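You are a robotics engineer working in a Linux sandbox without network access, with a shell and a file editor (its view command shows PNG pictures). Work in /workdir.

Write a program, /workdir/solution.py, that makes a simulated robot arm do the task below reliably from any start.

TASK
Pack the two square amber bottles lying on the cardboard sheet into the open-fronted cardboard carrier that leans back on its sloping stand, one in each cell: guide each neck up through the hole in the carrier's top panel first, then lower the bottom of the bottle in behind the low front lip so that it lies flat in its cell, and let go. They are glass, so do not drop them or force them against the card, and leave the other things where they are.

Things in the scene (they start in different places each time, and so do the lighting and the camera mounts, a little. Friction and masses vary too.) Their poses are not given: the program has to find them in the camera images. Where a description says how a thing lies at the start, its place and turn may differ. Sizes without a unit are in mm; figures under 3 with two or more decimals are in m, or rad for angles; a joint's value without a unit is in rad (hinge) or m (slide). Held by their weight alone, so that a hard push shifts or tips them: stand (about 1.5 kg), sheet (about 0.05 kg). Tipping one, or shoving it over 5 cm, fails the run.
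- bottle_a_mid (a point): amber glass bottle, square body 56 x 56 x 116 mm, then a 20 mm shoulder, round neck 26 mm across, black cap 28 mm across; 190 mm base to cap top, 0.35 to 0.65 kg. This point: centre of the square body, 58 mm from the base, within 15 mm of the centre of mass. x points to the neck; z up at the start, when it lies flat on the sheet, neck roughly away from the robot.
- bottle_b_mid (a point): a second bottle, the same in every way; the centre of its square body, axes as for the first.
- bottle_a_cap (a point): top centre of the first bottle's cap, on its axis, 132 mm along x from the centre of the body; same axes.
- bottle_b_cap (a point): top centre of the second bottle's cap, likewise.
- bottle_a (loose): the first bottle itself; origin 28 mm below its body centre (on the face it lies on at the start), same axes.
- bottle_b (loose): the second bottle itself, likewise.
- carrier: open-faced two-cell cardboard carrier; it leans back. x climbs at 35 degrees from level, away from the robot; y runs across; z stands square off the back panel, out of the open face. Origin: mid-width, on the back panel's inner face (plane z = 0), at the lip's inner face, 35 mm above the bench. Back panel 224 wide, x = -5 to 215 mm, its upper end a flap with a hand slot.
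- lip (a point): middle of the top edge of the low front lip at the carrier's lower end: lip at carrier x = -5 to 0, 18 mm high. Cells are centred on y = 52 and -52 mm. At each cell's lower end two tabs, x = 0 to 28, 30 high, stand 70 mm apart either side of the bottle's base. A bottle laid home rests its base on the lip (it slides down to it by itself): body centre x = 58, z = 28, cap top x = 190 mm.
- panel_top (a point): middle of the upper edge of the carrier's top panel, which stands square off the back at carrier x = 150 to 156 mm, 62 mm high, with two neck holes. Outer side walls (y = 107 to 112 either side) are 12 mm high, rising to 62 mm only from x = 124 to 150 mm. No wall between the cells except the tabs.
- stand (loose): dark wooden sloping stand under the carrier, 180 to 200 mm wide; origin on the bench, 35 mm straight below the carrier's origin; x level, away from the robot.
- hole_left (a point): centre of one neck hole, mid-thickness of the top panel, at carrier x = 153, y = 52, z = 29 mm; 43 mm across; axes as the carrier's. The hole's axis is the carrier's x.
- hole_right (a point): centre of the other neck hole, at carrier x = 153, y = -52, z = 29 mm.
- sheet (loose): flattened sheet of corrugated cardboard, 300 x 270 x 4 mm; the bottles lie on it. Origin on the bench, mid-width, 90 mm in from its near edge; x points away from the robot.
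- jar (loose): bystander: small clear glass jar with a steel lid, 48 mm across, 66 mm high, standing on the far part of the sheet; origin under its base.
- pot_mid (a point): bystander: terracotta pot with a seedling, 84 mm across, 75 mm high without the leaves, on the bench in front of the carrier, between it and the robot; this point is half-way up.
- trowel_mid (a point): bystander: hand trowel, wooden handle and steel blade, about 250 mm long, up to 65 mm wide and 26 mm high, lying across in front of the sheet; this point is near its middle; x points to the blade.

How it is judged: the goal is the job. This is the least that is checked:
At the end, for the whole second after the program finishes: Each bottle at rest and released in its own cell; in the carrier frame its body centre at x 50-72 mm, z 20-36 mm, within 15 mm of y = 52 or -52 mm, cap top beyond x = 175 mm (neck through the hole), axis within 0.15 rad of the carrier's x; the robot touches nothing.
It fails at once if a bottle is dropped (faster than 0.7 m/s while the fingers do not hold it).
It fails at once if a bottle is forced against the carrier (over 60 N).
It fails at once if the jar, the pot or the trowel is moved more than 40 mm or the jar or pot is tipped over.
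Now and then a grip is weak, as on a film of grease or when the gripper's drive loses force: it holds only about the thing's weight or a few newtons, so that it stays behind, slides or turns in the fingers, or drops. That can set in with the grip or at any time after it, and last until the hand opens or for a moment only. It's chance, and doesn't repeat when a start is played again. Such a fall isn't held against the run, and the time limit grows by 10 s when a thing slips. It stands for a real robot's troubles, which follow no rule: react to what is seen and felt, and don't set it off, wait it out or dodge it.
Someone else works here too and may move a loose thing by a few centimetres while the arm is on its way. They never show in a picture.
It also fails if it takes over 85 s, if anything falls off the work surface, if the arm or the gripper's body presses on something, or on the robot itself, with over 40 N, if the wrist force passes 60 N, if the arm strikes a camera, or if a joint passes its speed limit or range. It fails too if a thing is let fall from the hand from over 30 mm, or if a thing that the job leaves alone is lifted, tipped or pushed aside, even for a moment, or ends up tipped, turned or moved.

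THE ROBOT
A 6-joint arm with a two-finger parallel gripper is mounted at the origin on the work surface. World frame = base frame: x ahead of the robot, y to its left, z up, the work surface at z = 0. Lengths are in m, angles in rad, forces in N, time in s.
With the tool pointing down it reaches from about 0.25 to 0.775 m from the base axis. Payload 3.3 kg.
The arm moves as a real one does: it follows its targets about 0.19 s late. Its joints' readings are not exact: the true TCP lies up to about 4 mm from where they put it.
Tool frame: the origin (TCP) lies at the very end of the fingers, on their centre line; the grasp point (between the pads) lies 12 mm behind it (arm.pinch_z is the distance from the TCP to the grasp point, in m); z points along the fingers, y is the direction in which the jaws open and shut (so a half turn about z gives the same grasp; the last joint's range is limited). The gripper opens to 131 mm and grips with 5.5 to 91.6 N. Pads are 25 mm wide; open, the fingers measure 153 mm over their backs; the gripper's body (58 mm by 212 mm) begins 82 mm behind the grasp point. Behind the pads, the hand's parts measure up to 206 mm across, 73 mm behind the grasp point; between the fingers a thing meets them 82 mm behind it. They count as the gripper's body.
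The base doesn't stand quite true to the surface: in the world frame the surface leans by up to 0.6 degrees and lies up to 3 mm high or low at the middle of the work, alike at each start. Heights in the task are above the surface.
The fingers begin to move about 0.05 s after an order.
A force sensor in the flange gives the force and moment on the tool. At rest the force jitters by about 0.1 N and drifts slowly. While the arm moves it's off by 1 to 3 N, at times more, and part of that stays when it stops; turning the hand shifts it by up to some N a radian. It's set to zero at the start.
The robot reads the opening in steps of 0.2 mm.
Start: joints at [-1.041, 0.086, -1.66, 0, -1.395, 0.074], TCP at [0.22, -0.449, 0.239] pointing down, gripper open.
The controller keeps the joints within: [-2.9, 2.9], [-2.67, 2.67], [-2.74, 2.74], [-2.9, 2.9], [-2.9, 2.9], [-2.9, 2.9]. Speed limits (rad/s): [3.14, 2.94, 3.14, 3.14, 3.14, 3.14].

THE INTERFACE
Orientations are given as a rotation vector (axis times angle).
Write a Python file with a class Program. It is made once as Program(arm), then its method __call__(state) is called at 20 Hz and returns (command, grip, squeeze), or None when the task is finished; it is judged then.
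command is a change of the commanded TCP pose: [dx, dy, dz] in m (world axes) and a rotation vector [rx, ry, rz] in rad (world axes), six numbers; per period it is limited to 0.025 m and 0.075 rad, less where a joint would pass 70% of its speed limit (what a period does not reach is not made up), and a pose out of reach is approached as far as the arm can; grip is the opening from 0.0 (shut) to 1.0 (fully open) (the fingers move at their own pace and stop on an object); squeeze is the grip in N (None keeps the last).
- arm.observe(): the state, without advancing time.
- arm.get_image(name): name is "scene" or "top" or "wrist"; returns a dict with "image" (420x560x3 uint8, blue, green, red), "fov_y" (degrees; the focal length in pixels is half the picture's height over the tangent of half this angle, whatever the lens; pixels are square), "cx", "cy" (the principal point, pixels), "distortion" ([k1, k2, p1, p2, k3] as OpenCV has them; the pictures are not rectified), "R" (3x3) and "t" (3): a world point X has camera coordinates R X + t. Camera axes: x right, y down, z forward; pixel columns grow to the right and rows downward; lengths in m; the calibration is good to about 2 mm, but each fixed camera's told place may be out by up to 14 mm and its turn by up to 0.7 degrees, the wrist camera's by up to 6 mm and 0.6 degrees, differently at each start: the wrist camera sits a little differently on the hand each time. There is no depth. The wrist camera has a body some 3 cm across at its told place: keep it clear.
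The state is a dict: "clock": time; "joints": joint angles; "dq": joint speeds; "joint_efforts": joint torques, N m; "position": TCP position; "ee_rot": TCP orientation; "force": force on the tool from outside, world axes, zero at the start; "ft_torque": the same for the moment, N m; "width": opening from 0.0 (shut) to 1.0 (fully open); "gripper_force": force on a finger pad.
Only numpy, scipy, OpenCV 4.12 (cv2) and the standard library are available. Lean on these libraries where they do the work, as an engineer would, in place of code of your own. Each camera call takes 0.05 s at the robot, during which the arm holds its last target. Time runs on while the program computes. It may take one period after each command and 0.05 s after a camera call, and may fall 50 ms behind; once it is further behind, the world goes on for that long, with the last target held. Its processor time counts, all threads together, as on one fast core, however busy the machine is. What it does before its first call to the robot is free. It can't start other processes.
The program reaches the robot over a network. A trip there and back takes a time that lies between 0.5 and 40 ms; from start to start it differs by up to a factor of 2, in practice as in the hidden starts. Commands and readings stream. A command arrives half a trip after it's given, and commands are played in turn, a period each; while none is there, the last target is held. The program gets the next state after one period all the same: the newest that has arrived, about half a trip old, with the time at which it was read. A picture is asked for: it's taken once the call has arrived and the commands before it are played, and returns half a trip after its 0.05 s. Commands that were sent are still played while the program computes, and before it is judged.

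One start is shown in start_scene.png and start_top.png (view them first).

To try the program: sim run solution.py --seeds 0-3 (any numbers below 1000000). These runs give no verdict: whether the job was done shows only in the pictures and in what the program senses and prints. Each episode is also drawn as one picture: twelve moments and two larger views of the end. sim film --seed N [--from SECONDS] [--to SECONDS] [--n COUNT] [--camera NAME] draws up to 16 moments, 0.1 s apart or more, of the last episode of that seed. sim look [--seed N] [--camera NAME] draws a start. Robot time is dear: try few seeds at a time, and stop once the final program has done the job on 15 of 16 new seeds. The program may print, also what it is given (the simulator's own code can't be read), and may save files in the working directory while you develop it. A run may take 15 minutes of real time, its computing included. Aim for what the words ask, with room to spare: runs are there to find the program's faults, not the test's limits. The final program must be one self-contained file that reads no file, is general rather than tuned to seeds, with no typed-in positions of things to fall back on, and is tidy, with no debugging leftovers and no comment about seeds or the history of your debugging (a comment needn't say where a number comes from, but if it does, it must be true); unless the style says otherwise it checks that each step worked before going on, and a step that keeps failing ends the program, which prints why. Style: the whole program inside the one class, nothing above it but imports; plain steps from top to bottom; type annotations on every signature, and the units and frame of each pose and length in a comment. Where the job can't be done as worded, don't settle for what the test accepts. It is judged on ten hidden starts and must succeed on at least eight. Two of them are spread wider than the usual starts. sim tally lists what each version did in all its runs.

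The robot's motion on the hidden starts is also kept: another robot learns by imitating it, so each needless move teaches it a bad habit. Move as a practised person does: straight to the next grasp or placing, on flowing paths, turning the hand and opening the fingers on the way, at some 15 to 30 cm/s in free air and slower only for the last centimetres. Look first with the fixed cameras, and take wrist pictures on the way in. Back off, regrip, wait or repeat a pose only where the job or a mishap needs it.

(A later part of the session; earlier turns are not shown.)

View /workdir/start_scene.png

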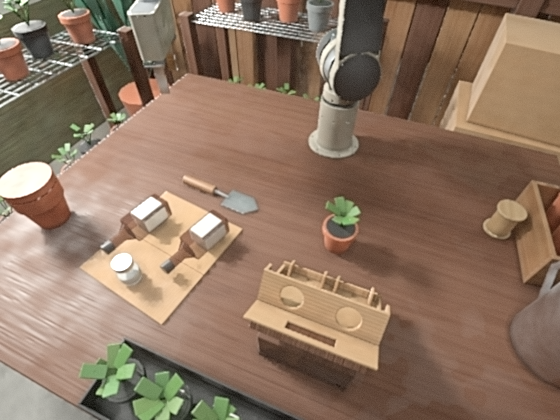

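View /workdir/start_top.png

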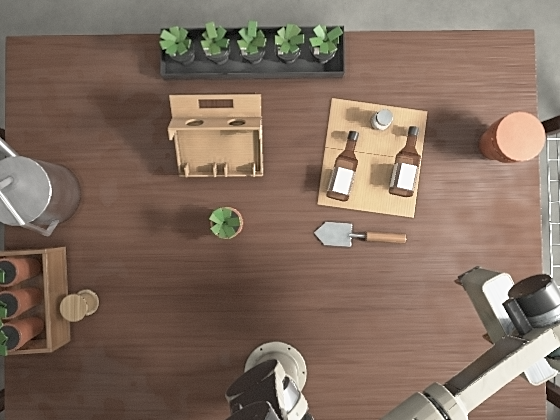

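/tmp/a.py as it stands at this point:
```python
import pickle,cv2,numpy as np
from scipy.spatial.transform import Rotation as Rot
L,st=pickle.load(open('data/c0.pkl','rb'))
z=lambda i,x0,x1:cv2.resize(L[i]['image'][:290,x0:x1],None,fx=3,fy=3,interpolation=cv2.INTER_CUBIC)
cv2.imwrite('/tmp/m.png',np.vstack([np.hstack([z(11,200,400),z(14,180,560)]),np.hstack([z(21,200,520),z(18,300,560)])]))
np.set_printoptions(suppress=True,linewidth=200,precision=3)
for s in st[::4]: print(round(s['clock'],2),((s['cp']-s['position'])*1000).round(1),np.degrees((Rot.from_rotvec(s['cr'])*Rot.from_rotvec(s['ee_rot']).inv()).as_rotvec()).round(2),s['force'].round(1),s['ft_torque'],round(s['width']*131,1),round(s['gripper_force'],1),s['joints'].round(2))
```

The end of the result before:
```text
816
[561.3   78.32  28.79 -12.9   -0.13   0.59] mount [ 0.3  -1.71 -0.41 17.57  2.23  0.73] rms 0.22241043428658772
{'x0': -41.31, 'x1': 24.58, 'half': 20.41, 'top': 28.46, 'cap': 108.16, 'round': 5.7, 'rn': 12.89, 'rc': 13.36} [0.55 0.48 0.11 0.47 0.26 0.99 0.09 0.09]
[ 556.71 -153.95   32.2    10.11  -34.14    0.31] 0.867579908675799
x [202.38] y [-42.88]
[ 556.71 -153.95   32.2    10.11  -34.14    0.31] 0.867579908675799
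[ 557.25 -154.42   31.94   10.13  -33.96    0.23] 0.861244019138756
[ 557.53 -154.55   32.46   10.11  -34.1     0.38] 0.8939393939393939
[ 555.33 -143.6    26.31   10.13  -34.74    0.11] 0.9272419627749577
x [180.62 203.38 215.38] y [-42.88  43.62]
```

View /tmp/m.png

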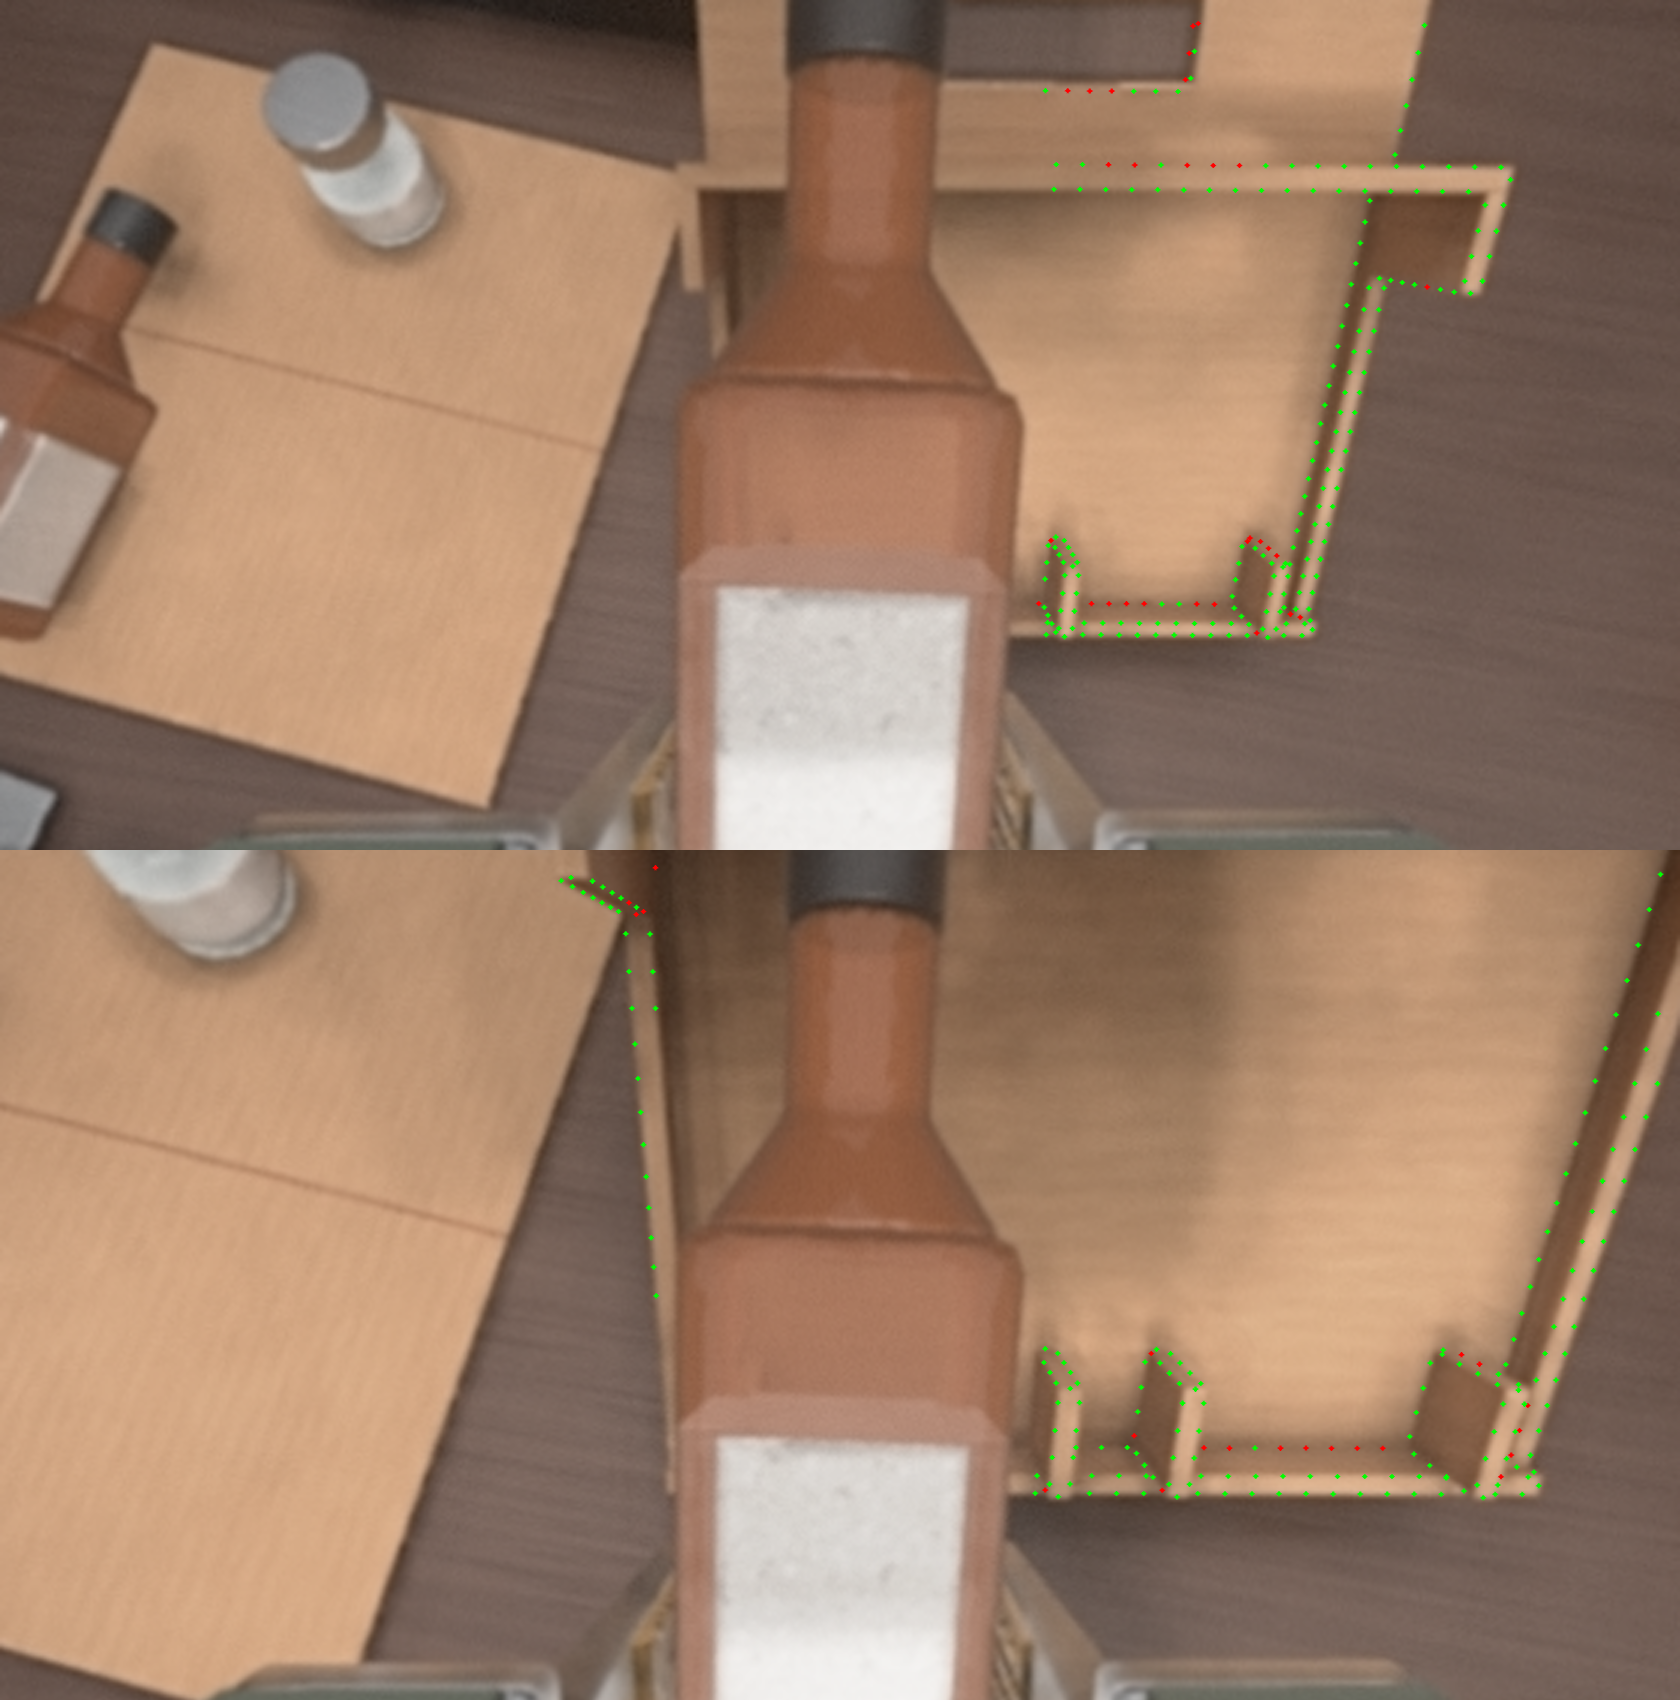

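```bash
cd /workdir; cat > solution.py <<'E'
from collections import deque
from itertools import product
from types import SimpleNamespace
from typing import Any, Generator, Optional, Sequence

import cv2
import numpy as np
from numpy import ndarray
from scipy.spatial.transform import Rotation


class Program:
    """Packs two bottles into the sloping carrier: neck through the hole, then base behind the lip.

    Lengths are in m, angles in rad, forces in N, times in s, unless a comment says otherwise.
    A pose is a 4x4 matrix, in the world frame unless a comment says otherwise. The frames:
      carrier: origin at the lip's inner face; x up the back panel, z out of the open face.
      bottle:  origin at the centre of the square body; x to the neck, z out of the upper face.
      hand:    origin at the TCP; x to the wrist camera's side, z back up the fingers.
    Things are found by fitting the edges of their models to the pictures.
    """

    Steps = Generator[tuple, None, Any]  # yields one (command, grip, squeeze) per period

    class Mishap(Exception):
        """A step did not work; the bottle in question has to be found and taken anew."""

    class Bump(Mishap):
        """The wrist felt a contact, and the arm has been stopped."""

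    class Slip(Mishap):
        """The bottle no longer sits firmly in the fingers."""

    # The carrier as boxes [low corner, high corner]; carrier frame, written in mm.
    CARD = np.array([
        [[-5, -112, -5], [180, 112, 0]], [[203, -112, -5], [215, 112, 0]],    # back panel
        [[180, 43, -5], [203, 112, 0]], [[180, -112, -5], [203, -43, 0]],     # beside the slot
        [[-5, -112, 0], [0, 112, 18]], [[150, -112, 0], [156, 112, 62]],      # lip, top panel
        [[0, 107, 0], [124, 112, 12]], [[0, -112, 0], [124, -107, 12]],       # low side walls
        [[124, 107, 0], [150, 112, 62]], [[124, -112, 0], [150, -107, 62]],   # high side walls
        [[0, 12, 0], [28, 17, 30]], [[0, -17, 0], [28, -12, 30]],             # inner tabs
        [[0, 87, 0], [28, 92, 30]], [[0, -92, 0], [28, -87, 30]]]) / 1000     # outer tabs
    SLOPE = np.radians(35)                       # of the carrier's x axis from level
    CARRIER_Z = 0.035                            # m, carrier origin above the bench
    CELL_Y, HOLE_X, HOLE_Z = 0.052, 0.153, 0.029  # m, carrier frame

    # The bottle; m, bottle frame.
    GLASS = np.array([[[-0.058, -0.028, -0.028], [0.070, 0.028, 0.028]],      # body
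                      [[0.070, -0.014, -0.014], [0.132, 0.014, 0.014]]])      # neck and cap
    HALF, CORNER_RADIUS, NECK_RADIUS, CAP_RADIUS = 0.028, 0.0057, 0.0129, 0.0134
    CAP_FROM, CAP_TOP = 0.1082, 0.132
    LABEL_FROM, LABEL_TO, LABEL_HALF, LABEL_OUT = -0.0413, 0.0246, 0.0204, 0.0285
    BALANCE_X = 0.012                            # about where its centre of mass lies
    LYING_Z = 0.032                              # m, its centre above the bench, on the sheet

    # The hand.
    STROKE, OPEN_TO_PICK, OPEN_TO_RELEASE = 0.131, 0.092, 0.076  # m between the pads
    SQUEEZE = 60.0                               # N
    HAND = np.array([[[-0.029, -0.106, 0.084], [0.029, 0.106, 0.400]],        # m, hand frame: body,
                     [[0.050, -0.017, 0.165], [0.084, 0.017, 0.400]],         # camera and fingers,
                     [[-0.013, 0.044, 0.0], [0.013, 0.057, 0.084]],           # with the room they
                     [[-0.013, -0.057, 0.0], [0.013, -0.044, 0.084]]])        # sweep on the way in
    WRIST_ROWS = 272                             # px; below this the hand fills the wrist picture

    PERIOD = 0.05                                # s
    FAST, BRISK, NEAR, SLOW, CREEP = 0.28, 0.18, 0.11, 0.055, 0.03  # m/s
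    TURN_RATE = 0.9                              # rad/s
    FIRM, LIGHT = (16.0, 3.0), (7.0, 1.0)        # N, N m: change at the wrist that means contact
    TRIES = 4

    def __init__(self, arm: Any) -> None:
        cv2.setNumThreads(1)
        self.arm = arm
        self.card_points, self.card_tangents = self.box_edges(self.CARD, 0.007)  # carrier frame
        self.lenses: dict[str, tuple] = {}
        self.blend = np.hanning(11)[1:-1] / np.hanning(11).sum()  # rounds the path's corners
        self.state = arm.observe()
        self.sent = self.hand_now()              # the hand pose last commanded
        self.trail = deque([self.to_vector(self.sent)] * len(self.blend), len(self.blend))
        self.felt: deque = deque(maxlen=20)      # the last second's wrist forces and moments
        self.opening = self.STROKE               # m, ordered between the pads
        self.mount = np.eye(4)                   # wrist camera, hand frame
        self.carrier = np.eye(4)
        self.bottles: list[ndarray] = []         # where each was last seen, or left
        self.held: Optional[ndarray] = None      # the gripped bottle, hand frame
        self.steps = self.job()

    def __call__(self, state: dict) -> Optional[tuple]:
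        self.state = state
        return next(self.steps, None)

    # ------------------------------------------------------------------ the job

    def job(self) -> Steps:
        """The bottle nearer the carrier goes to the far cell, so neither passes over the other."""
        try:
            self.survey()
            side = np.sign(self.in_carrier(self.bottles[0])[1, 3])
            for index, cell_y in enumerate((-side * self.CELL_Y, side * self.CELL_Y)):
                yield from self.pack(index, cell_y)
            print("Both bottles are packed.")
        except self.Mishap as why:
            print(f"Giving up: {why}.")
        yield from self.settle(None)

    def survey(self) -> None:
        """Finds the carrier and both bottles from above, before the arm moves."""
        self.mount = np.linalg.inv(self.hand_now()) @ self.look("wrist").pose
        for _ in range(self.TRIES):
            view = self.look("top")
            carrier, bottles = self.find_carrier(view), self.find_bottles(view)
            if carrier is not None and len(bottles) >= 2:
                self.carrier = carrier
                self.bottles = sorted(bottles[:2], key=lambda b: abs(self.in_carrier(b)[1, 3]))
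                return
        raise self.Mishap("the top camera does not show the carrier and two bottles")

    def pack(self, index: int, cell_y: float) -> Steps:
        """Brings one bottle home to the cell at cell_y (m, carrier frame)."""
        for _ in range(self.TRIES):
            try:
                yield from self.pick(index)
                yield from self.carry(index, cell_y)
                yield from self.insert(index, cell_y)
                yield from self.release(index, cell_y)
                return
            except self.Mishap as why:
                print(f"{self.state['clock']:.1f} s, bottle {index + 1}: {why}.")
                raise
        raise self.Mishap(f"bottle {index + 1} is not packed after {self.TRIES} tries")

    def pick(self, index: int) -> Steps:
        """Comes down on the bottle, correcting the way by wrist pictures, and grips it."""
        self.opening = self.OPEN_TO_PICK
        above = self.bottles[index] @ self.pose((0, 0, 0.16))
        yield from self.go(self.level(above), self.FAST)
        view = self.look("wrist")
        self.track_bottle(view, index)
        self.track_carrier(view, index)
        grasp = self.choose_grasp(index)         # hand, bottle frame

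        for _ in range(self.TRIES):
            yield from self.go(self.bottles[index] @ self.pose((0, 0, 0.10)) @ grasp, self.BRISK)
            yield from self.go(self.bottles[index] @ self.pose((0, 0, 0.052)) @ grasp, self.NEAR)
            if self.track_bottle(self.look("wrist"), index) < 0.010:
                break
            grasp = self.choose_grasp(index)
        else:
            raise self.Mishap("the wrist camera gets no steady sight of the bottle")

        yield from self.go(self.bottles[index] @ grasp, self.NEAR, self.LIGHT)
        yield from self.settle(self.LIGHT, 0.004)
        self.opening = 0.0
        for _ in range(30):
            yield from self.tick(None)
            if self.state["gripper_force"] > 0.7 * self.SQUEEZE:
                break
        self.held = np.linalg.inv(self.hand_now()) @ self.bottles[index]
        self.check_grip()

    def carry(self, index: int, cell_y: float) -> Steps:
        """Lifts the bottle and swings it in front of the top panel, above its cell."""
        start = self.bottles[index]
        yield from self.bring(start @ self.pose((0, 0, 0.05)), self.BRISK)
        beside = np.clip(self.in_carrier(start)[1, 3], -0.18, 0.18)  # m, carrier y
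        yield from self.bring(self.cap_at(0.126, beside, 0.105, 0.52), self.FAST)
        view = self.look("wrist")
        self.track_held(view, first=True)
        self.track_carrier(view, index)
        yield from self.bring(self.cap_at(0.126, cell_y, 0.105, 0.52), self.FAST)
        view = self.look("wrist")
        self.track_held(view)
        self.track_carrier(view, index)

    def insert(self, index: int, cell_y: float) -> Steps:
        """Threads the neck through the hole with the base raised, then lowers the base."""
        yield from self.bring(self.cap_at(0.132, cell_y, 0.075, 0.42), self.BRISK)
        yield from self.bring(self.cap_at(0.136, cell_y, 0.045, 0.32), self.NEAR)
        view = self.look("wrist")
        self.track_held(view)
        self.track_carrier(view, index)
        yield from self.bring(self.threaded(cell_y, -0.012, 0.26), self.SLOW, self.LIGHT)
        yield from self.bring(self.threaded(cell_y, 0.012, 0.26), self.SLOW, self.LIGHT)
        yield from self.bring(self.threaded(cell_y, 0.047, 0.23), self.NEAR, self.LIGHT)
        yield from self.bring(self.threaded(cell_y, 0.047, 0.09), self.SLOW, self.LIGHT)
        try:
            yield from self.bring(self.carrier @ self.pose((0.063, cell_y, 0.0275)),
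                                  self.CREEP, self.LIGHT)
            yield from self.settle(self.LIGHT)
        except self.Bump:
            if not self.is_home(self.hand_now() @ self.held, cell_y):
                raise

    def release(self, index: int, cell_y: float) -> Steps:
        """Lets go, draws the fingers out and checks that the bottle lies in its cell."""
        self.bottles[index] = self.hand_now() @ self.held
        yield from self.let_go()
        yield from self.go(self.hand_now() @ self.pose((0, 0, 0.06)), self.BRISK)
        yield from self.go(self.to_pose(self.trail[-1]) @ self.pose((0, 0, 0.06)), self.BRISK)
        seen = np.isfinite(self.track_bottle(self.look("wrist"), index))
        if not (seen and self.is_home(self.bottles[index], cell_y)):
            raise self.Mishap("the bottle is not seen lying in its cell")

    def let_go(self) -> Steps:
        self.held, self.opening = None, self.OPEN_TO_RELEASE
        for _ in range(20):
            yield from self.tick(None)
            if self.state["width"] * self.STROKE > 2 * self.HALF + 0.008:
                return
        raise self.Mishap("the fingers do not open")

    def check_grip(self) -> None:
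        if abs(self.state["width"] * self.STROKE - 2 * self.HALF) > 0.005:
            raise self.Slip("the fingers do not hold the bottle by its sides")

    # ------------------------------------------------------------------ places

    def in_carrier(self, pose: ndarray) -> ndarray:
        return np.linalg.inv(self.carrier) @ pose

    def cap_at(self, x: float, y: float, z: float, tilt: float) -> ndarray:
        """Bottle pose with the cap's top at x, y, z (m, carrier frame), base raised by tilt."""
        return self.carrier @ self.pose((x, y, z), pitch=-tilt) @ self.pose((-self.CAP_TOP, 0, 0))

    def threaded(self, cell_y: float, depth: float, tilt: float) -> ndarray:
        """Bottle pose with its axis through the hole's centre and the cap's top depth m past it."""
        return self.cap_at(self.HOLE_X, cell_y, self.HOLE_Z, tilt) @ self.pose((depth, 0, 0))

    def is_home(self, bottle: ndarray, cell_y: float) -> bool:
        local = self.in_carrier(bottle)
        off = np.abs(local[:3, 3] - (0.061, cell_y, self.HALF))
        return bool((off < (0.009, 0.011, 0.006)).all() and local[0, 0] > np.cos(0.11))

    def level(self, pose: ndarray) -> ndarray:
        return self.pose(pose[:3, 3], self.to_vector(pose)[3])

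    def choose_grasp(self, index: int) -> ndarray:
        """Hand pose, bottle frame: at the point of balance, or as near it as there is room."""
        other = self.apply(self.bottles[1 - index], self.box_edges(self.GLASS, 0.01)[0])
        obstacles = np.vstack([self.apply(self.carrier, self.card_points), other])
        grasps, rooms = [], []
        for pitch, back in product((0.0, 0.2), (0.0, 0.012, 0.024, 0.036)):
            grasps.append(self.pose((self.BALANCE_X - back, 0, 0), pitch=pitch)
                          @ self.pose((0, 0, -self.arm.pinch_z)))
            points = self.apply(np.linalg.inv(self.bottles[index] @ grasps[-1]), obstacles)[:, None]
            outside = points - np.clip(points, self.HAND[:, 0], self.HAND[:, 1])
            rooms.append(min(np.linalg.norm(outside, axis=2).min(), 0.012))
        return grasps[int(np.argmax(rooms))]

    # ------------------------------------------------------------------ motion

    def hand_now(self) -> ndarray:
        hand = self.pose(self.state["position"])
        hand[:3, :3] = Rotation.from_rotvec(self.state["ee_rot"]).as_matrix() * (1, -1, -1)
        return hand

    def bring(self, bottle: ndarray, speed: float, guard: Optional[tuple] = FIRM) -> Steps:
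        """Like go, for a pose of the held bottle."""
        yield from self.go(bottle @ np.linalg.inv(self.held), speed, guard)

    def go(self, hand: ndarray, speed: float, guard: Optional[tuple] = FIRM) -> Steps:
        """Leads the hand to a pose at speed m/s. The arm trails by some 0.4 s, so legs blend."""
        start, goal = self.trail[-1], self.to_vector(hand)
        seconds = max(np.linalg.norm((goal - start)[:3]) / speed,
                      np.linalg.norm((goal - start)[3:]) / self.TURN_RATE)
        for aim in np.linspace(start, goal, max(1, round(seconds / self.PERIOD)) + 1)[1:]:
            yield from self.tick(guard, aim)

    def settle(self, guard: Optional[tuple], within: float = 0.0015) -> Steps:
        """Lets the arm catch up, to within so many m."""
        for _ in range(20):
            if np.linalg.norm(self.state["position"] - self.trail[-1][:3]) < within:
                return
            yield from self.tick(guard)

    def tick(self, guard: Optional[tuple], aim: Optional[ndarray] = None) -> Steps:
        """One period of motion; afterwards checks the grip and, with a guard, for contact."""
        self.trail.append(self.trail[-1] if aim is None else aim)
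        target = self.to_pose(self.blend @ np.array(self.trail))
        command = self.change(self.sent, target)
        command /= max(1.0, np.linalg.norm(command[:3]) / 0.024, np.linalg.norm(command[3:]) / 0.07)
        self.sent = self.nudge(self.sent, command)
        yield command, self.opening / self.STROKE, self.SQUEEZE

        if guard is None:
            self.felt.clear()
        self.felt.append(np.array([self.state["force"], self.state["ft_torque"]]))
        usual = np.median(self.felt, axis=0)
        if guard is not None and (np.linalg.norm(self.felt[-1] - usual, axis=1) > guard).any():
            self.stop()
            raise self.Bump("the wrist felt an unplanned contact")
        if self.held is not None:
            self.check_grip()

    def stop(self) -> None:
        """Drops the rest of the path and aims at where the hand is."""
        self.trail.extend([self.to_vector(self.hand_now())] * len(self.trail))

    # ------------------------------------------------------------------ finding things

    def find_carrier(self, view: SimpleNamespace) -> Optional[ndarray]:
        """Searches the arm's reach, tile by tile, for the carrier."""
        tiles = [self.pose((x, y, self.CARRIER_Z), pitch=self.SLOPE)
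                 for x, y in product((0.42, 0.62), (-0.4, -0.2, 0.0, 0.2, 0.4))]
        rough = [self.search(view, "carrier", tile, (0.1, 0.1, 0, 0, 0, 0.6), 0.014, 1)
                 for tile in tiles]
        fits = [self.locate(view, "carrier", pose, (0.02, 0.02, 0, 0, 0, 0.15), 0.001)
                for pose, _ in sorted(rough, key=lambda found: -found[1])[:2]]
        pose, share = max(fits, key=lambda fit: fit[1])
        return pose if share > 0.5 else None

    def find_bottles(self, view: SimpleNamespace) -> list[ndarray]:
        """Tries a lying bottle on every white patch; returns those that fit, best first."""
        fits = []
        for patch in self.white_patches(view):
            ray = view.pose[:3, :3] @ np.linalg.solve(view.lens, (*patch.mean(axis=0), 1))
            spot = view.pose[:3, 3] + ray * (self.LYING_Z + self.HALF - view.pose[2, 3]) / ray[2]
            guess = self.pose((*spot[:2], self.LYING_Z))
            guess, _ = self.search(view, "bottle", guess, (0.016, 0.016, 0, 0, 0, np.pi), 0.008, 1)
            guess, score = self.search(view, "bottle", guess, (0.012, 0.012, 0, 0, 0, 0.2), 0.004)
            pose, share = self.refine(view, "bottle", guess, (0.02, 0.02, 0.001, 0.01, 0.01, 0.1))
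            fits.append((score * share, pose))
        bottles: list[ndarray] = []
        for merit, pose in sorted(fits, key=lambda fit: -fit[0]):
            if merit > 0.3 and all(self.apart(pose, other) > 0.05 for other in bottles):
                bottles.append(pose)
        return bottles

    def white_patches(self, view: SimpleNamespace) -> list[ndarray]:
        """Outlines (px) of bright, colourless patches of about a label's size."""
        darkest, brightest = view.image.min(axis=2), view.image.max(axis=2)
        white = (darkest > 150) & (darkest > 0.84 * brightest) & (view.clear > 0)
        white = cv2.morphologyEx(white.astype(np.uint8), cv2.MORPH_OPEN, np.ones((5, 5), np.uint8))
        outlines, _ = cv2.findContours(white, cv2.RETR_EXTERNAL, cv2.CHAIN_APPROX_NONE)
        scale = view.lens[0, 0] / (view.pose[2, 3] - self.LYING_Z - self.HALF)  # px per m
        label = 2 * self.LABEL_HALF * (self.LABEL_TO - self.LABEL_FROM) * scale ** 2
        return [o[:, 0] for o in outlines if 0.3 < cv2.contourArea(o) / label < 2.5]

    def track_bottle(self, view: SimpleNamespace, index: int) -> float:
        """Updates a free bottle's pose; returns how far off it was (m), inf if it is not seen."""
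        pose, share = self.locate(view, "bottle", self.bottles[index],
                                  (0.055, 0.055, 0, 0, 0, 0.35), 0.004)
        if share < 0.55:
            return np.inf
        moved, self.bottles[index] = self.apart(pose, self.bottles[index]), pose
        return moved

    def track_carrier(self, view: SimpleNamespace, index: int) -> float:
        """Updates the carrier's pose; returns how far off it was (m), inf if it is not seen."""
        self.hide(view, self.bottles[1 - index])
        self.hide(view, self.bottles[index] if self.held is None
                  else view.pose @ np.linalg.inv(self.mount) @ self.held)
        pose, share = self.locate(view, "carrier", self.carrier, (0.055, 0.055, 0, 0, 0, 0.2), 0.004)
        if share < 0.55:
            return np.inf
        moved, self.carrier = self.apart(pose, self.carrier), pose
        return moved

    def track_held(self, view: SimpleNamespace, first: bool = False) -> None:
        """Measures the bottle's pose in the hand; raises Slip if it has shifted there."""
        view = SimpleNamespace(**{**vars(view), "pose": self.mount})
        guess = self.held
        if first:                                # closing the fingers has centred it
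            guess, _ = self.search(view, "bottle", guess, (0.004, 0.008, 0, 0, 0, 0.04), 0.002, 2)
        pose, share = self.refine(view, "bottle", guess, (0.003, 0.003, 0.002, 0.005, 0.01, 0.02))
        self.held = pose

    # ------------------------------------------------------------------ fitting models to pictures

    def look(self, camera: str) -> SimpleNamespace:
        """Takes a picture: rectified image, lens matrix, camera pose, mask of usable pixels."""
        shot = self.arm.get_image(camera)
        rows, columns = shot["image"].shape[:2]
        focal = rows / 2 / np.tan(np.radians(shot["fov_y"]) / 2)
        lens = np.array([[focal, 0, shot["cx"]], [0, focal, shot["cy"]], [0, 0, 1]])
        if camera not in self.lenses:
            self.lenses[camera] = cv2.initUndistortRectifyMap(
                lens, np.array(shot["distortion"]), None, lens, (columns, rows), cv2.CV_32FC1)
        maps = [m[:self.WRIST_ROWS] if camera == "wrist" else m for m in self.lenses[camera]]
        image = cv2.remap(shot["image"].astype(np.float32), *maps, cv2.INTER_LINEAR)
        to_camera = self.pose(shot["t"])
        to_camera[:3, :3] = shot["R"]
        return SimpleNamespace(image=image, lens=lens, pose=np.linalg.inv(to_camera),
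                               clear=np.ones(image.shape[:2], np.uint8))

    def hide(self, view: SimpleNamespace, bottle: ndarray) -> None:
        """Masks out the pixels that a bottle covers."""
        for low, high in self.GLASS:
            corners = self.apply(bottle, list(product(*zip(low - 0.002, high + 0.002))))
            pixels = self.project(view, corners).clip(-3000, 3000).astype(np.int32)
            cv2.fillConvexPoly(view.clear, cv2.convexHull(pixels), 0)

    def locate(self, view: SimpleNamespace, thing: str, guess: ndarray, reach: Sequence[float],
               rise: float) -> tuple[ndarray, float]:
        """Search and refinement for a thing on its support, which may be rise m higher or lower."""
        guess, _ = self.search(view, thing, guess, reach, 0.007)
        return self.refine(view, thing, guess, (0.02, 0.02, rise, 0.008, 0.008, 0.1))

    def search(self, view: SimpleNamespace, thing: str, pose: ndarray, reach: Sequence[float],
               step: float, levels: int = 3) -> tuple[ndarray, float]:
        """Grid search round a pose for the best contrast across the model's edges.

        reach is the range of shift (m) and turn (rad) along the view's reference axes; step (m)
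        is the first grid's pitch, halved at each level. Returns the pose and its score, up to 1.
        """
        blue, green, _ = cv2.split(view.image)
        light = 3 * cv2.log(green + 20)
        tone = 6 * cv2.log((green + 8) / (blue + 8)) if thing == "carrier" else light
        middle = (0.1 if thing == "carrier" else 0.035, 0, 0.02)  # turns are about this point
        camera = view.lens @ np.linalg.inv(view.pose)[:3]
        for _ in range(levels):
            points, across, signed = self.edges(view, thing, pose)
            centred = pose @ self.pose(middle)
            scale = view.lens[0, 0] / np.linalg.norm(view.pose[:3, 3] - centred[:3, 3])  # px per m
            pixels = self.project(view, self.apply(pose, points))
            beyond = pixels - np.clip(pixels, 0, view.clear.shape[::-1])
            usable = np.linalg.norm(beyond, axis=1) <= scale * max(reach[:3])
            pitches = step * np.array([1, 1, 1, 25, 10, 10])
            grid = [pitch * np.arange(-n, n + 1) for pitch, n in zip(pitches, np.round(reach / pitches))]
            shifts, turns = np.array(list(product(*grid[:3]))), np.array(list(product(*grid[3:])))
            origins = ((centred[:3, 3] + shifts) @ camera[:, :3].T + camera[:, 3]).astype(np.float32)
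            scores = np.zeros((len(turns), len(shifts)))
            for image, group in ((tone, signed), (light, ~signed & (step < 0.005))):
                chosen = np.flatnonzero(group & usable)
                chosen = chosen[::1 + len(chosen) // 90]
                if len(chosen) == 0:
                    continue
                image = cv2.GaussianBlur(image, (0, 0), max(0.6, 0.35 * step * scale))
                image[view.clear == 0] = np.nan
                gap = max(0.7 * step, 1 / scale) * across[chosen]
                probes = (np.vstack([points[chosen] + gap, points[chosen] - gap]) - middle)
                for score, turn in zip(scores, Rotation.from_rotvec(turns).as_matrix()):
                    offsets = (probes @ (camera[:, :3] @ turn @ pose[:3, :3]).T).astype(np.float32)
                    u, v, w = (origins[:, i, None] + offsets[:, i] for i in range(3))
                    value = cv2.remap(image, u / w, v / w, cv2.INTER_LINEAR, borderValue=np.nan)
                    contrast = np.subtract(*np.hsplit(value, 2))
                    contrast = contrast if group is signed else np.abs(contrast)
                    score += np.nansum(contrast / (0.5 + np.abs(contrast)), axis=1) / len(chosen)
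            turn, shift = np.unravel_index(scores.argmax(), scores.shape)
            centred = self.nudge(centred, np.r_[shifts[shift], turns[turn]])
            pose = centred @ self.pose(np.negative(middle))
            reach, step = np.minimum(reach, 1.5 * pitches), step / 2
        return pose, float(scores.max())

    def refine(self, view: SimpleNamespace, thing: str, guess: ndarray,
               doubt: Sequence[float]) -> tuple[ndarray, float]:
        """Pulls the model's edges on to the picture's by reweighted least squares.

        doubt is the guess's standard error (3 shifts in m, 3 turns in rad). Returns the pose and
        the share of the model's visible edge points that then lie on an edge in the picture.
        """
        image = cv2.GaussianBlur(view.image, (0, 0), 0.7)
        points, across, _ = self.edges(view, thing, guess)
        pose, prior = guess, np.diag(1 / np.square(doubt))
        offsets, rows = np.arange(-8, 8.1, 0.5), np.arange(len(points))  # px across an edge
        for window in (5, 4, 3, 2, 2, 1.5):      # px; how far off an edge is still believed
            pixels = self.project(view, self.apply(pose, points))
            normals = self.unit(self.project(view, self.apply(pose, points + 1e-4 * across)) - pixels)
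            tracks = (pixels[:, None] + offsets[:, None] * normals[:, None]).astype(np.float32)
            clear = cv2.remap(view.clear, tracks[:, 10:23], None, cv2.INTER_NEAREST).all(axis=1)
            profile = cv2.remap(image, tracks, None, cv2.INTER_LINEAR, borderMode=cv2.BORDER_REPLICATE)
            slope = np.linalg.norm(profile[:, 2:] - profile[:, :-2], axis=2)
            before, here, after = slope[:, :-2], slope[:, 1:-1], slope[:, 2:]
            peaks = np.minimum(here / 20, 1) * ((here >= before) & (here > after) & (here > 3))
            best = rows, (peaks * np.exp(-0.5 * (offsets[2:-2] / window) ** 2)).argmax(axis=1)
            bend = np.maximum((2 * here - before - after)[best], 1e-3)
            miss = offsets[2:-2][best[1]] + 0.25 * (after - before)[best] / bend
            weight = clear * peaks[best] / (1 + (2 * miss / window) ** 2) ** 2
            nudged = np.array([self.apply(self.nudge(pose, d), points) for d in 1e-5 * np.eye(6)])
            jacobian = ((self.project(view, nudged) - pixels) * normals).sum(axis=2) / 1e-5
            pose = self.nudge(pose, np.linalg.solve(
                (jacobian * weight) @ jacobian.T + prior,
                jacobian @ (weight * miss) + prior @ self.change(pose, guess)))
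        matched = (weight > 0) & (np.abs(miss) < 1.2)
        return pose, float(matched.sum() / max(clear.sum(), 80 if thing == "carrier" else 50))

    def edges(self, view: SimpleNamespace, thing: str, pose: ndarray) -> tuple[ndarray, ...]:
        """A thing's visible edge points (m, its own frame), unit vectors across the edges, and
        flags for those whose vector is known to point to the brighter, or yellower, side."""
        eye = self.apply(np.linalg.inv(pose), view.pose[:3, 3])
        return self.carrier_edges(eye) if thing == "carrier" else self.bottle_edges(eye)

    def carrier_edges(self, eye: ndarray) -> tuple[ndarray, ...]:
        """The edges seen from eye (m, carrier frame); on the outline, vectors point to the card."""
        distance = np.linalg.norm(self.card_points - eye, axis=1)
        seen = (1 - self.cast(eye, self.card_points)) * distance < 0.001
        points = self.card_points[seen]
        across = self.unit(np.cross(self.card_tangents[seen], points - eye))
        ahead, behind = (np.isfinite(self.cast(eye, points + d * across)) for d in (0.001, -0.001))
        return points, np.where(ahead[:, None], across, -across), ahead != behind

    def cast(self, eye: ndarray, targets: ndarray) -> ndarray:
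        """The share of the way from eye to each target (carrier frame) before card is met."""
        inverse = 1 / (targets - eye + 1e-12).T[:, None]
        low, high = ((self.CARD[:, i] - eye).T[:, :, None] * inverse for i in (0, 1))
        enter, leave = np.minimum(low, high).max(axis=0), np.maximum(low, high).min(axis=0)
        return np.where(enter < leave, enter, np.inf).min(axis=0)

    def bottle_edges(self, eye: ndarray) -> tuple[ndarray, ...]:
        """The labels' borders, the glass's outline and the cap's, from eye (m, bottle frame)."""
        axis = np.array([1.0, 0, 0])
        parts = []                               # (points, tangent, direction to the bright side)
        for face in np.array([[0, 0, 1.0], [0, 1, 0], [0, 0, -1], [0, -1, 0]]):
            centre, side = self.LABEL_OUT * face, self.LABEL_HALF * np.cross(axis, face)
            if face @ self.unit(eye - centre) > 0.55:
                low, high = centre + self.LABEL_FROM * axis, centre + self.LABEL_TO * axis
                parts += [(self.line(low + s, high + s, 0.006), axis, -s) for s in (side, -side)]
                parts += [(self.line(end - side, end + side, 0.005), side, centre - end)
                          for end in (low, high)]
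        toward = self.unit(eye * (0, 1, 1))
        side = np.cross(axis, toward)
        corners = np.array(list(product((0,), (-1, 1), (-1, 1)))) * (self.HALF - self.CORNER_RADIUS)
        for sign in (-1, 1):
            corner = corners[np.argmax(sign * self.unit((corners - eye) * (0, 1, 1)) @ side)]
            for centre, radius, low, high, spacing in (
                    (corner, self.CORNER_RADIUS, -0.052, 0.052, 0.006),
                    (np.zeros(3), self.NECK_RADIUS, 0.082, self.CAP_FROM - 0.003, 0.003),
                    (np.zeros(3), self.CAP_RADIUS, self.CAP_FROM + 0.001, self.CAP_TOP - 0.002, 0.003)):
                ray = (eye - centre) * (0, 1, 1)
                sine, ray = radius / np.linalg.norm(ray), self.unit(ray)
                out = sine * ray + sign * np.sqrt(1 - sine ** 2) * np.cross(axis, ray)
                rim = centre + radius * out
                parts.append((self.line(rim + low * axis, rim + high * axis, spacing), axis, out))
        angles = np.linspace(-1, 1, 7)[:, None]
        ring = self.CAP_RADIUS * (np.cos(angles) * toward + np.sin(angles) * side)
        parts.append((self.CAP_FROM * axis + ring, np.cross(axis, ring), -axis))
        parts.append((self.CAP_TOP * axis + ring * np.sign(self.CAP_TOP - eye[0]),
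                      np.cross(axis, ring), axis))
        points, tangents, bright = np.hstack([np.broadcast_arrays(*part) for part in parts])
        across = self.unit(np.cross(tangents, points - eye))
        across *= np.sign((across * bright).sum(axis=1, keepdims=True))
        return points, across, np.ones(len(points), bool)

    def box_edges(self, boxes: ndarray, spacing: float) -> tuple[ndarray, ndarray]:
        """Points spacing m apart on the edges of a solid made of boxes, and their tangents."""
        parts = []
        for box, axis, i, j in product(boxes, range(3), (0, 1), (0, 1)):
            ends = box.copy()
            ends[:, axis - 1], ends[:, axis - 2] = box[i, axis - 1], box[j, axis - 2]
            parts.append(np.broadcast_arrays(self.line(*ends, spacing), np.eye(3)[axis]))
        points, tangents = np.hstack(parts)
        filled = np.zeros(len(points), int)      # of the four quadrants round an edge: 1 or 3
        for i, j in product((-5e-4, 5e-4), repeat=2):
            probes = (points + i * np.roll(tangents, 1, 1) + j * np.roll(tangents, 2, 1))[:, None]
            filled += ((probes >= boxes[:, 0]) & (probes <= boxes[:, 1])).all(axis=2).any(axis=1)
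        return points[filled % 2 == 1], tangents[filled % 2 == 1]

    # ------------------------------------------------------------------ geometry

    def project(self, view: SimpleNamespace, points: ndarray) -> ndarray:
        """Pixels (column, row) of points given in the frame of the view's pose."""
        rays = self.apply(np.linalg.inv(view.pose), points) @ view.lens.T
        return rays[..., :2] / np.maximum(rays[..., 2:], 1e-3)

    def apart(self, a: ndarray, b: ndarray) -> float:
        """How far (m) two poses differ, at the origin or a neck's length along x."""
        ends = [(0, 0, 0), (self.CAP_TOP, 0, 0)]
        return float(np.linalg.norm(self.apply(a, ends) - self.apply(b, ends), axis=1).max())

    def to_pose(self, vector: ndarray) -> ndarray:
        return self.pose(vector[:3], *vector[3:])

    @staticmethod
    def to_vector(pose: ndarray) -> ndarray:
        """x, y, z, yaw, pitch, roll; the yaw is kept within the last joint's range."""
        yaw, dip, roll = Rotation.from_matrix(pose[:3, :3]).as_euler("ZYX")
        outward = np.arctan2(pose[1, 3], pose[0, 3])
        turn = np.clip((yaw - outward + np.pi) % (2 * np.pi) - np.pi, -2.8, 2.8)
        return np.r_[pose[:3, 3], outward + turn, -dip, roll]

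    @staticmethod
    def pose(position: Sequence[float], yaw: float = 0, pitch: float = 0, roll: float = 0) -> ndarray:
        """A positive pitch raises the x axis."""
        pose = np.eye(4)
        pose[:3, :3] = Rotation.from_euler("ZYX", (yaw, -pitch, roll)).as_matrix()
        pose[:3, 3] = position
        return pose

    @staticmethod
    def nudge(pose: ndarray, change: ndarray) -> ndarray:
        """The pose shifted by change[:3] and turned about its origin by the vector change[3:]."""
        moved = pose.copy()
        moved[:3, :3] = Rotation.from_rotvec(change[3:]).as_matrix() @ pose[:3, :3]
        moved[:3, 3] += change[:3]
        return moved

    @staticmethod
    def change(start: ndarray, goal: ndarray) -> ndarray:
        """The nudge that takes start to goal."""
        turn = Rotation.from_matrix(goal[:3, :3] @ start[:3, :3].T).as_rotvec()
        return np.r_[goal[:3, 3] - start[:3, 3], turn]

    @staticmethod
    def apply(pose: ndarray, points: Any) -> ndarray:
        return np.asarray(points) @ pose[:3, :3].T + pose[:3, 3]

    @staticmethod
    def line(start: ndarray, end: ndarray, spacing: float) -> ndarray:
        count = max(1, round(np.linalg.norm(end - start) / spacing))
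        return start + (end - start) * (np.arange(count)[:, None] + 0.5) / count

    @staticmethod
    def unit(vectors: ndarray) -> ndarray:
        return vectors / np.maximum(np.linalg.norm(vectors, axis=-1, keepdims=True), 1e-9)
E
cat > off.py <<'E'
import os; os.environ['OMP_NUM_THREADS']='1'; os.environ['OPENBLAS_NUM_THREADS']='1'
import pickle,time,glob,cv2,numpy as np
from types import SimpleNamespace
from scipy.spatial.transform import Rotation
from solution import Program
np.set_printoptions(suppress=True,linewidth=200,precision=1)
P0=pickle.load(open(sorted(glob.glob('data/p_*'))[0],'rb'))
class Arm:
    pinch_z=.0115
    def observe(s): return P0['state']
    def get_image(s,n): return s.shot
arm=Arm(); p=Program(arm)
def view(d,name=None): arm.shot=d; return p.look(name or d['name'])
p.mount=np.linalg.inv(p.hand_now())@view(P0['wrist'],'wrist').pose
def show(T): 
    e=np.degrees(Rotation.from_matrix(T[:3,:3]).as_euler('ZYX')); return np.r_[T[:3,3]*1000,e]
def draw(w,items,f=2):
    im=cv2.resize(w.image.clip(0,255).astype(np.uint8),None,fx=f,fy=f,interpolation=cv2.INTER_CUBIC)
    for thing,T in items:
        for q in p.project(w,p.apply(T,p.edges(w,thing,T)[0])).clip(-999,999):
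            cv2.circle(im,tuple((((q+.5)*f-.5)*4).astype(int).tolist()),4,(0,255,0) if thing=='bottle' else (255,0,0),-1,cv2.LINE_AA,2)
    return im
def sheet(ims,n,fn='/tmp/m.png'):
    ims=list(ims)
    while len(ims)%n: ims.append(ims[0]*0)
    cv2.imwrite(fn,np.vstack([np.hstack(ims[k:k+n]) for k in range(0,len(ims),n)]))
E
cat > t3.py <<'E'
from off import *
L,st=pickle.load(open('data/c0.pkl','rb'))
C=p.pose([.5575,-.1548,.0325],np.radians(10.15),np.radians(34.3)); B=p.pose([.556,.080,.029],-.22)
rng=np.random.default_rng(0)
for i in [5,6,7,8,10,11,12,14,17,18,19,20,21,24,25]:
    w=view(L[i])
    def trial(thing,T,reach):
        r=[];t=time.process_time()
        for k in range(8):
            g=p.nudge(T,rng.uniform(-1,1,6)*[.04,.04,.005,0,0,.15]); r.append(p.locate(w,thing,g,reach,.004))
        print(i,thing,np.array([p.apart(T,a)*1000 for a,q in r]),np.array([q*100 for a,q in r]).round(),show(r[0][0]),round((time.process_time()-t)/8,3))
    if i<=12: trial('bottle',B,(.055,.055,0,0,0,.35))
    else:
        p.held=p.pose([.011,-.004,.004]); p.track_held(w,True); h=SimpleNamespace(**{**vars(w),'pose':p.mount})
        f,q=p.refine(h,'bottle',p.held,(.01,.003,.01,.005,.1,.02))
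        print(i,'held',show(p.held),show(f),round(q,2)); p.hide(w,w.pose@np.linalg.inv(p.mount)@p.held)
    trial('carrier',C,(.055,.055,0,0,0,.2))
for f in ['start_top.png']+[l.strip() for l in open('/tmp/l')]:
    w=view(dict(P0['top'],image=cv2.imread(f)),'top'); t=time.process_time()
    c=p.find_carrier(w); t1=time.process_time(); b=p.find_bottles(w)
    print(None if c is None else show(c)[:4],[show(x)[[0,1,3]] for x in b],len(p.white_patches(w)),round(t1-t,2),round(time.process_time()-t1,2),end=' ')
    p.carrier=c;p.bottles=b; print([show(p.choose_grasp(k))[[0,4]] for k in (0,1)])
E
python3 t3.py
```

```text
5 bottle [7.8 7.  5.9 7.9 5.1 8.  5.4 6.9] [84. 83. 86. 83. 87. 83. 89. 85.] [557.3  87.2  26.4 -13.8  -0.1  -0. ] 0.021
5 carrier [9.2 2.6 4.4 4.4 4.4 7.6 7.8 3.2] [68. 74. 69. 67. 66. 57. 57. 74.] [ 552.7 -153.5   40.3   10.   -34.2    0.3] 0.037
6 bottle [3.  3.1 3.  3.  2.9 3.2 3.1 3. ] [98. 98. 97. 99. 97. 99. 99. 97.] [554.3  82.4  29.1 -13.1   0.3   0.3] 0.019
6 carrier [9.5 6.1 5.  5.1 6.  7.2 6.2 7.2] [44. 73. 69. 71. 71. 60. 74. 58.] [ 554.4 -152.7   23.8    9.6  -34.4   -1.1] 0.037
7 bottle [2.6 2.5 2.5 2.6 2.5 2.5 2.5 2.6] [88. 91. 88. 91. 88. 88. 88. 91.] [553.7  81.1  29.5 -12.9   0.3   0. ] 0.019
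7 carrier [0.7 0.7 0.4 0.7 0.6 0.5 0.9 0.8] [92. 91. 92. 92. 93. 91. 91. 92.] [ 557.5 -154.7   33.2   10.1  -34.1    0.2] 0.037
8 bottle [2.3 2.3 2.3 2.3 2.3 2.3 2.3 2.3] [95. 94. 94. 94. 94. 93. 95. 95.] [553.9  80.8  29.1 -12.7   0.2   0. ] 0.019
8 carrier [0.9 0.5 0.6 0.5 0.7 0.6 0.5 1.3] [88. 90. 91. 90. 88. 90. 90. 85.] [ 557.3 -155.4   32.3   10.1  -34.1    0.1] 0.038
10 bottle [1.2 1.2 1.2 1.2 1.2 1.2 1.2 1.2] [89. 89. 89. 89. 89. 89. 89. 89.] [554.9  80.2  28.8 -12.6   0.1   0.1] 0.02
10 carrier [1.2 1.2 1.3 1.2 1.2 1.1 1.3 1.1] [87. 88. 86. 88. 91. 88. 87. 89.] [ 557.5 -155.6   32.9    9.9  -34.1    0.1] 0.036
11 bottle [0.8 0.7 0.8 0.8 0.8 0.7 0.8 0.8] [92. 91. 92. 92. 91. 92. 92. 92.] [555.4  80.2  29.1 -12.7   0.2   0. ] 0.02
11 carrier [1.9 1.2 1.2 1.3 1.4 1.3 1.2 1.4] [92. 89. 88. 89. 89. 90. 90. 85.] [ 557.8 -154.9   34.3   10.   -34.3   -0.1] 0.036
12 bottle [1.4 1.3 1.3 1.3 1.3 1.4 1.3 1.3] [89. 90. 90. 89. 90. 88. 90. 90.] [556.8  79.6  28.1 -12.7   0.1   0. ] 0.021
12 carrier [3.9 8.5 7.3 2.5 5.2 9.2 2.8 7.2] [35. 29. 32. 31. 35. 34. 31. 26.] [ 556.2 -158.    31.5    9.9  -34.3   -0.3] 0.031
14 held [12.   2.9  4.6 -2.2  0.  -0. ] [12.   3.   5.2 -2.2  0.4 -0.1] 0.97
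14 carrier [0.5 0.5 0.7 0.5 0.8 0.6 0.8 0.8] [90. 92. 91. 91. 91. 92. 91. 92.] [ 557.3 -155.2   32.8   10.1  -34.1    0. ] 0.037
17 held [12.   3.   4.8 -2.2  0.1 -0. ] [11.9  3.1  6.  -2.2  0.8 -0. ] 0.92
17 carrier [0.5 0.7 1.2 0.4 0.9 0.9 0.9 0.5] [90. 88. 89. 88. 88. 88. 89. 90.] [ 557.3 -154.9   32.9   10.1  -34.1    0.1] 0.037
18 held [12.   3.1  5.  -2.3  0.1  0. ] [11.9  3.1  5.9 -2.3  0.7 -0. ] 0.89
18 carrier [0.7 1.  0.8 5.3 7.5 1.1 0.8 3.7] [89. 86. 87. 59. 69. 87. 88. 61.] [ 556.8 -154.9   32.5   10.2  -34.     0.1] 0.038
19 held [12.   3.   4.9 -2.4  0.2 -0. ] [11.9  3.   5.7 -2.4  0.8 -0.1] 0.86
19 carrier [1.  1.1 4.8 1.  1.  1.  2.1 1. ] [90. 90. 70. 90. 90. 90. 84. 90.] [ 556.6 -154.3   32.5   10.2  -34.2    0.2] 0.039
20 held [12.1  3.1  4.6 -2.2  0.1 -0. ] [12.1  3.1  5.1 -2.2  0.3 -0.1] 0.93
20 carrier [1.2 9.  6.  1.2 6.  9.7 1.7 5.8] [84. 50. 49. 87. 54. 56. 85. 50.] [ 556.7 -154.    32.2   10.2  -34.2    0.2] 0.04
21 held [12.2  3.   4.6 -2.2  0.  -0. ] [12.1  3.   4.9 -2.2  0.2 -0.1] 0.93
21 carrier [5.9 8.5 9.6 6.8 1.3 9.5 9.3 7.4] [52. 56. 50. 51. 86. 49. 49. 47.] [ 555.  -160.1   31.6   12.3  -34.5   -0.7] 0.039
24 held [12.1  3.1  4.4 -2.4  0.1 -0. ] [12.1  3.1  4.9 -2.4  0.4 -0.1] 0.92
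24 carrier [5.8 1.1 1.1 7.5 2.8 1.2 1.3 1.2] [47. 78. 76. 57. 69. 81. 81. 81.] [ 554.3 -156.3   37.1   10.2  -34.3    0.3] 0.046
25 held [12.1  3.2  4.6 -2.5  0.2 -0. ] [12.   3.2  5.3 -2.4  0.7 -0.1] 0.88
25 carrier [2.1 5.3 0.9 1.3 1.8 2.  0.7 4.7] [83. 59. 88. 81. 83. 82. 86. 62.] [ 557.8 -155.4   30.6   10.7  -34.5   -0.3] 0.04
[554.1 144.7  34.8   1.6] [array([ 545.3, -177.4,  -14.5]), array([ 559.6, -344.7,  -11.8])] 10 0.18 0.27 [array([12.,  0.]), array([12.,  0.])]
[557.3 195.1  34.2  -8.4] [array([ 575.9, -116.8,   -8. ]), array([ 559.7, -290.5,    4.5])] 8 0.17 0.26 [array([12.,  0.]), array([12.,  0.])]
[ 563.  -169.    33.8    3. ] [array([559.6,  66.7, -10.7]), array([550.2, 228.7,  -7.2])] 11 0.18 0.33 [array([12.,  0.]), array([12.,  0.])]
[522.7 181.4  34.3  -6.2] [array([ 527.5, -296.7,   -0. ]), array([ 545.5, -131.2,  -12.6])] 15 0.18 0.54 [array([12.,  0.]), array([12.,  0.])]
[ 488.6 -156.8   34.2   -3.9] [array([561.9, 167.9,  -7.6]), array([576.6, 328.2,  -6.9])] 10 0.25 0.41 [array([12.,  0.]), array([12.,  0.])]
[502.1 222.5  35.3  -3.2] [array([ 575.9, -207.7,   -9.7]), array([527.5, -48.8, -10.9])] 7 0.25 0.3 [array([12.,  0.]), array([12.,  0.])]
[ 494.4 -202.9   34.5   -5.7] [array([500.2,  70.3,  16.6]), array([484.9, 232.6,  -0.4])] 7 0.24 0.33 [array([12.,  0.]), array([12.,  0.])]
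[517.2 203.   34.5   6.8] [array([ 490.2, -292. ,  -16.2]), array([ 534.6, -138.8,  -18.1])] 7 0.25 0.28 [array([12.,  0.]), array([12.,  0.])]
[ 500.8 -203.5   34.5    6.2] [array([533.4,  46.1,   4.6]), array([486. , 198.9,  -2.1])] 9 0.25 0.37 [array([12.,  0.]), array([12.,  0.])]
[536.7 166.6  35.   -4.8] [array([ 529.5, -357.5,   -8.6]), array([ 539. , -187.4,    1.4])] 10 0.26 0.41 [array([12.,  0.]), array([12.,  0.])]
[496.8 188.7  34.6  -9.8] [array([512.6, -51.6,   0.6]), array([ 486.9, -220.2,    0.5])] 9 0.25 0.38 [array([-12.,   0.]), array([12.,  0.])]
[ 532.5 -255.2   35.1   -5.9] [array([485.2, 131.8,  -5.2]), array([530.2, 290.6, -13.4])] 10 0.29 0.42 [array([12.,  0.]), array([12.,  0.])]
[ 487.5 -115.1   33.7   -3.5] [array([508.3, 146.4,  -3.9]), array([549.4, 302. , -13.9])] 11 0.24 0.48 [array([12.,  0.]), array([12.,  0.])]
```

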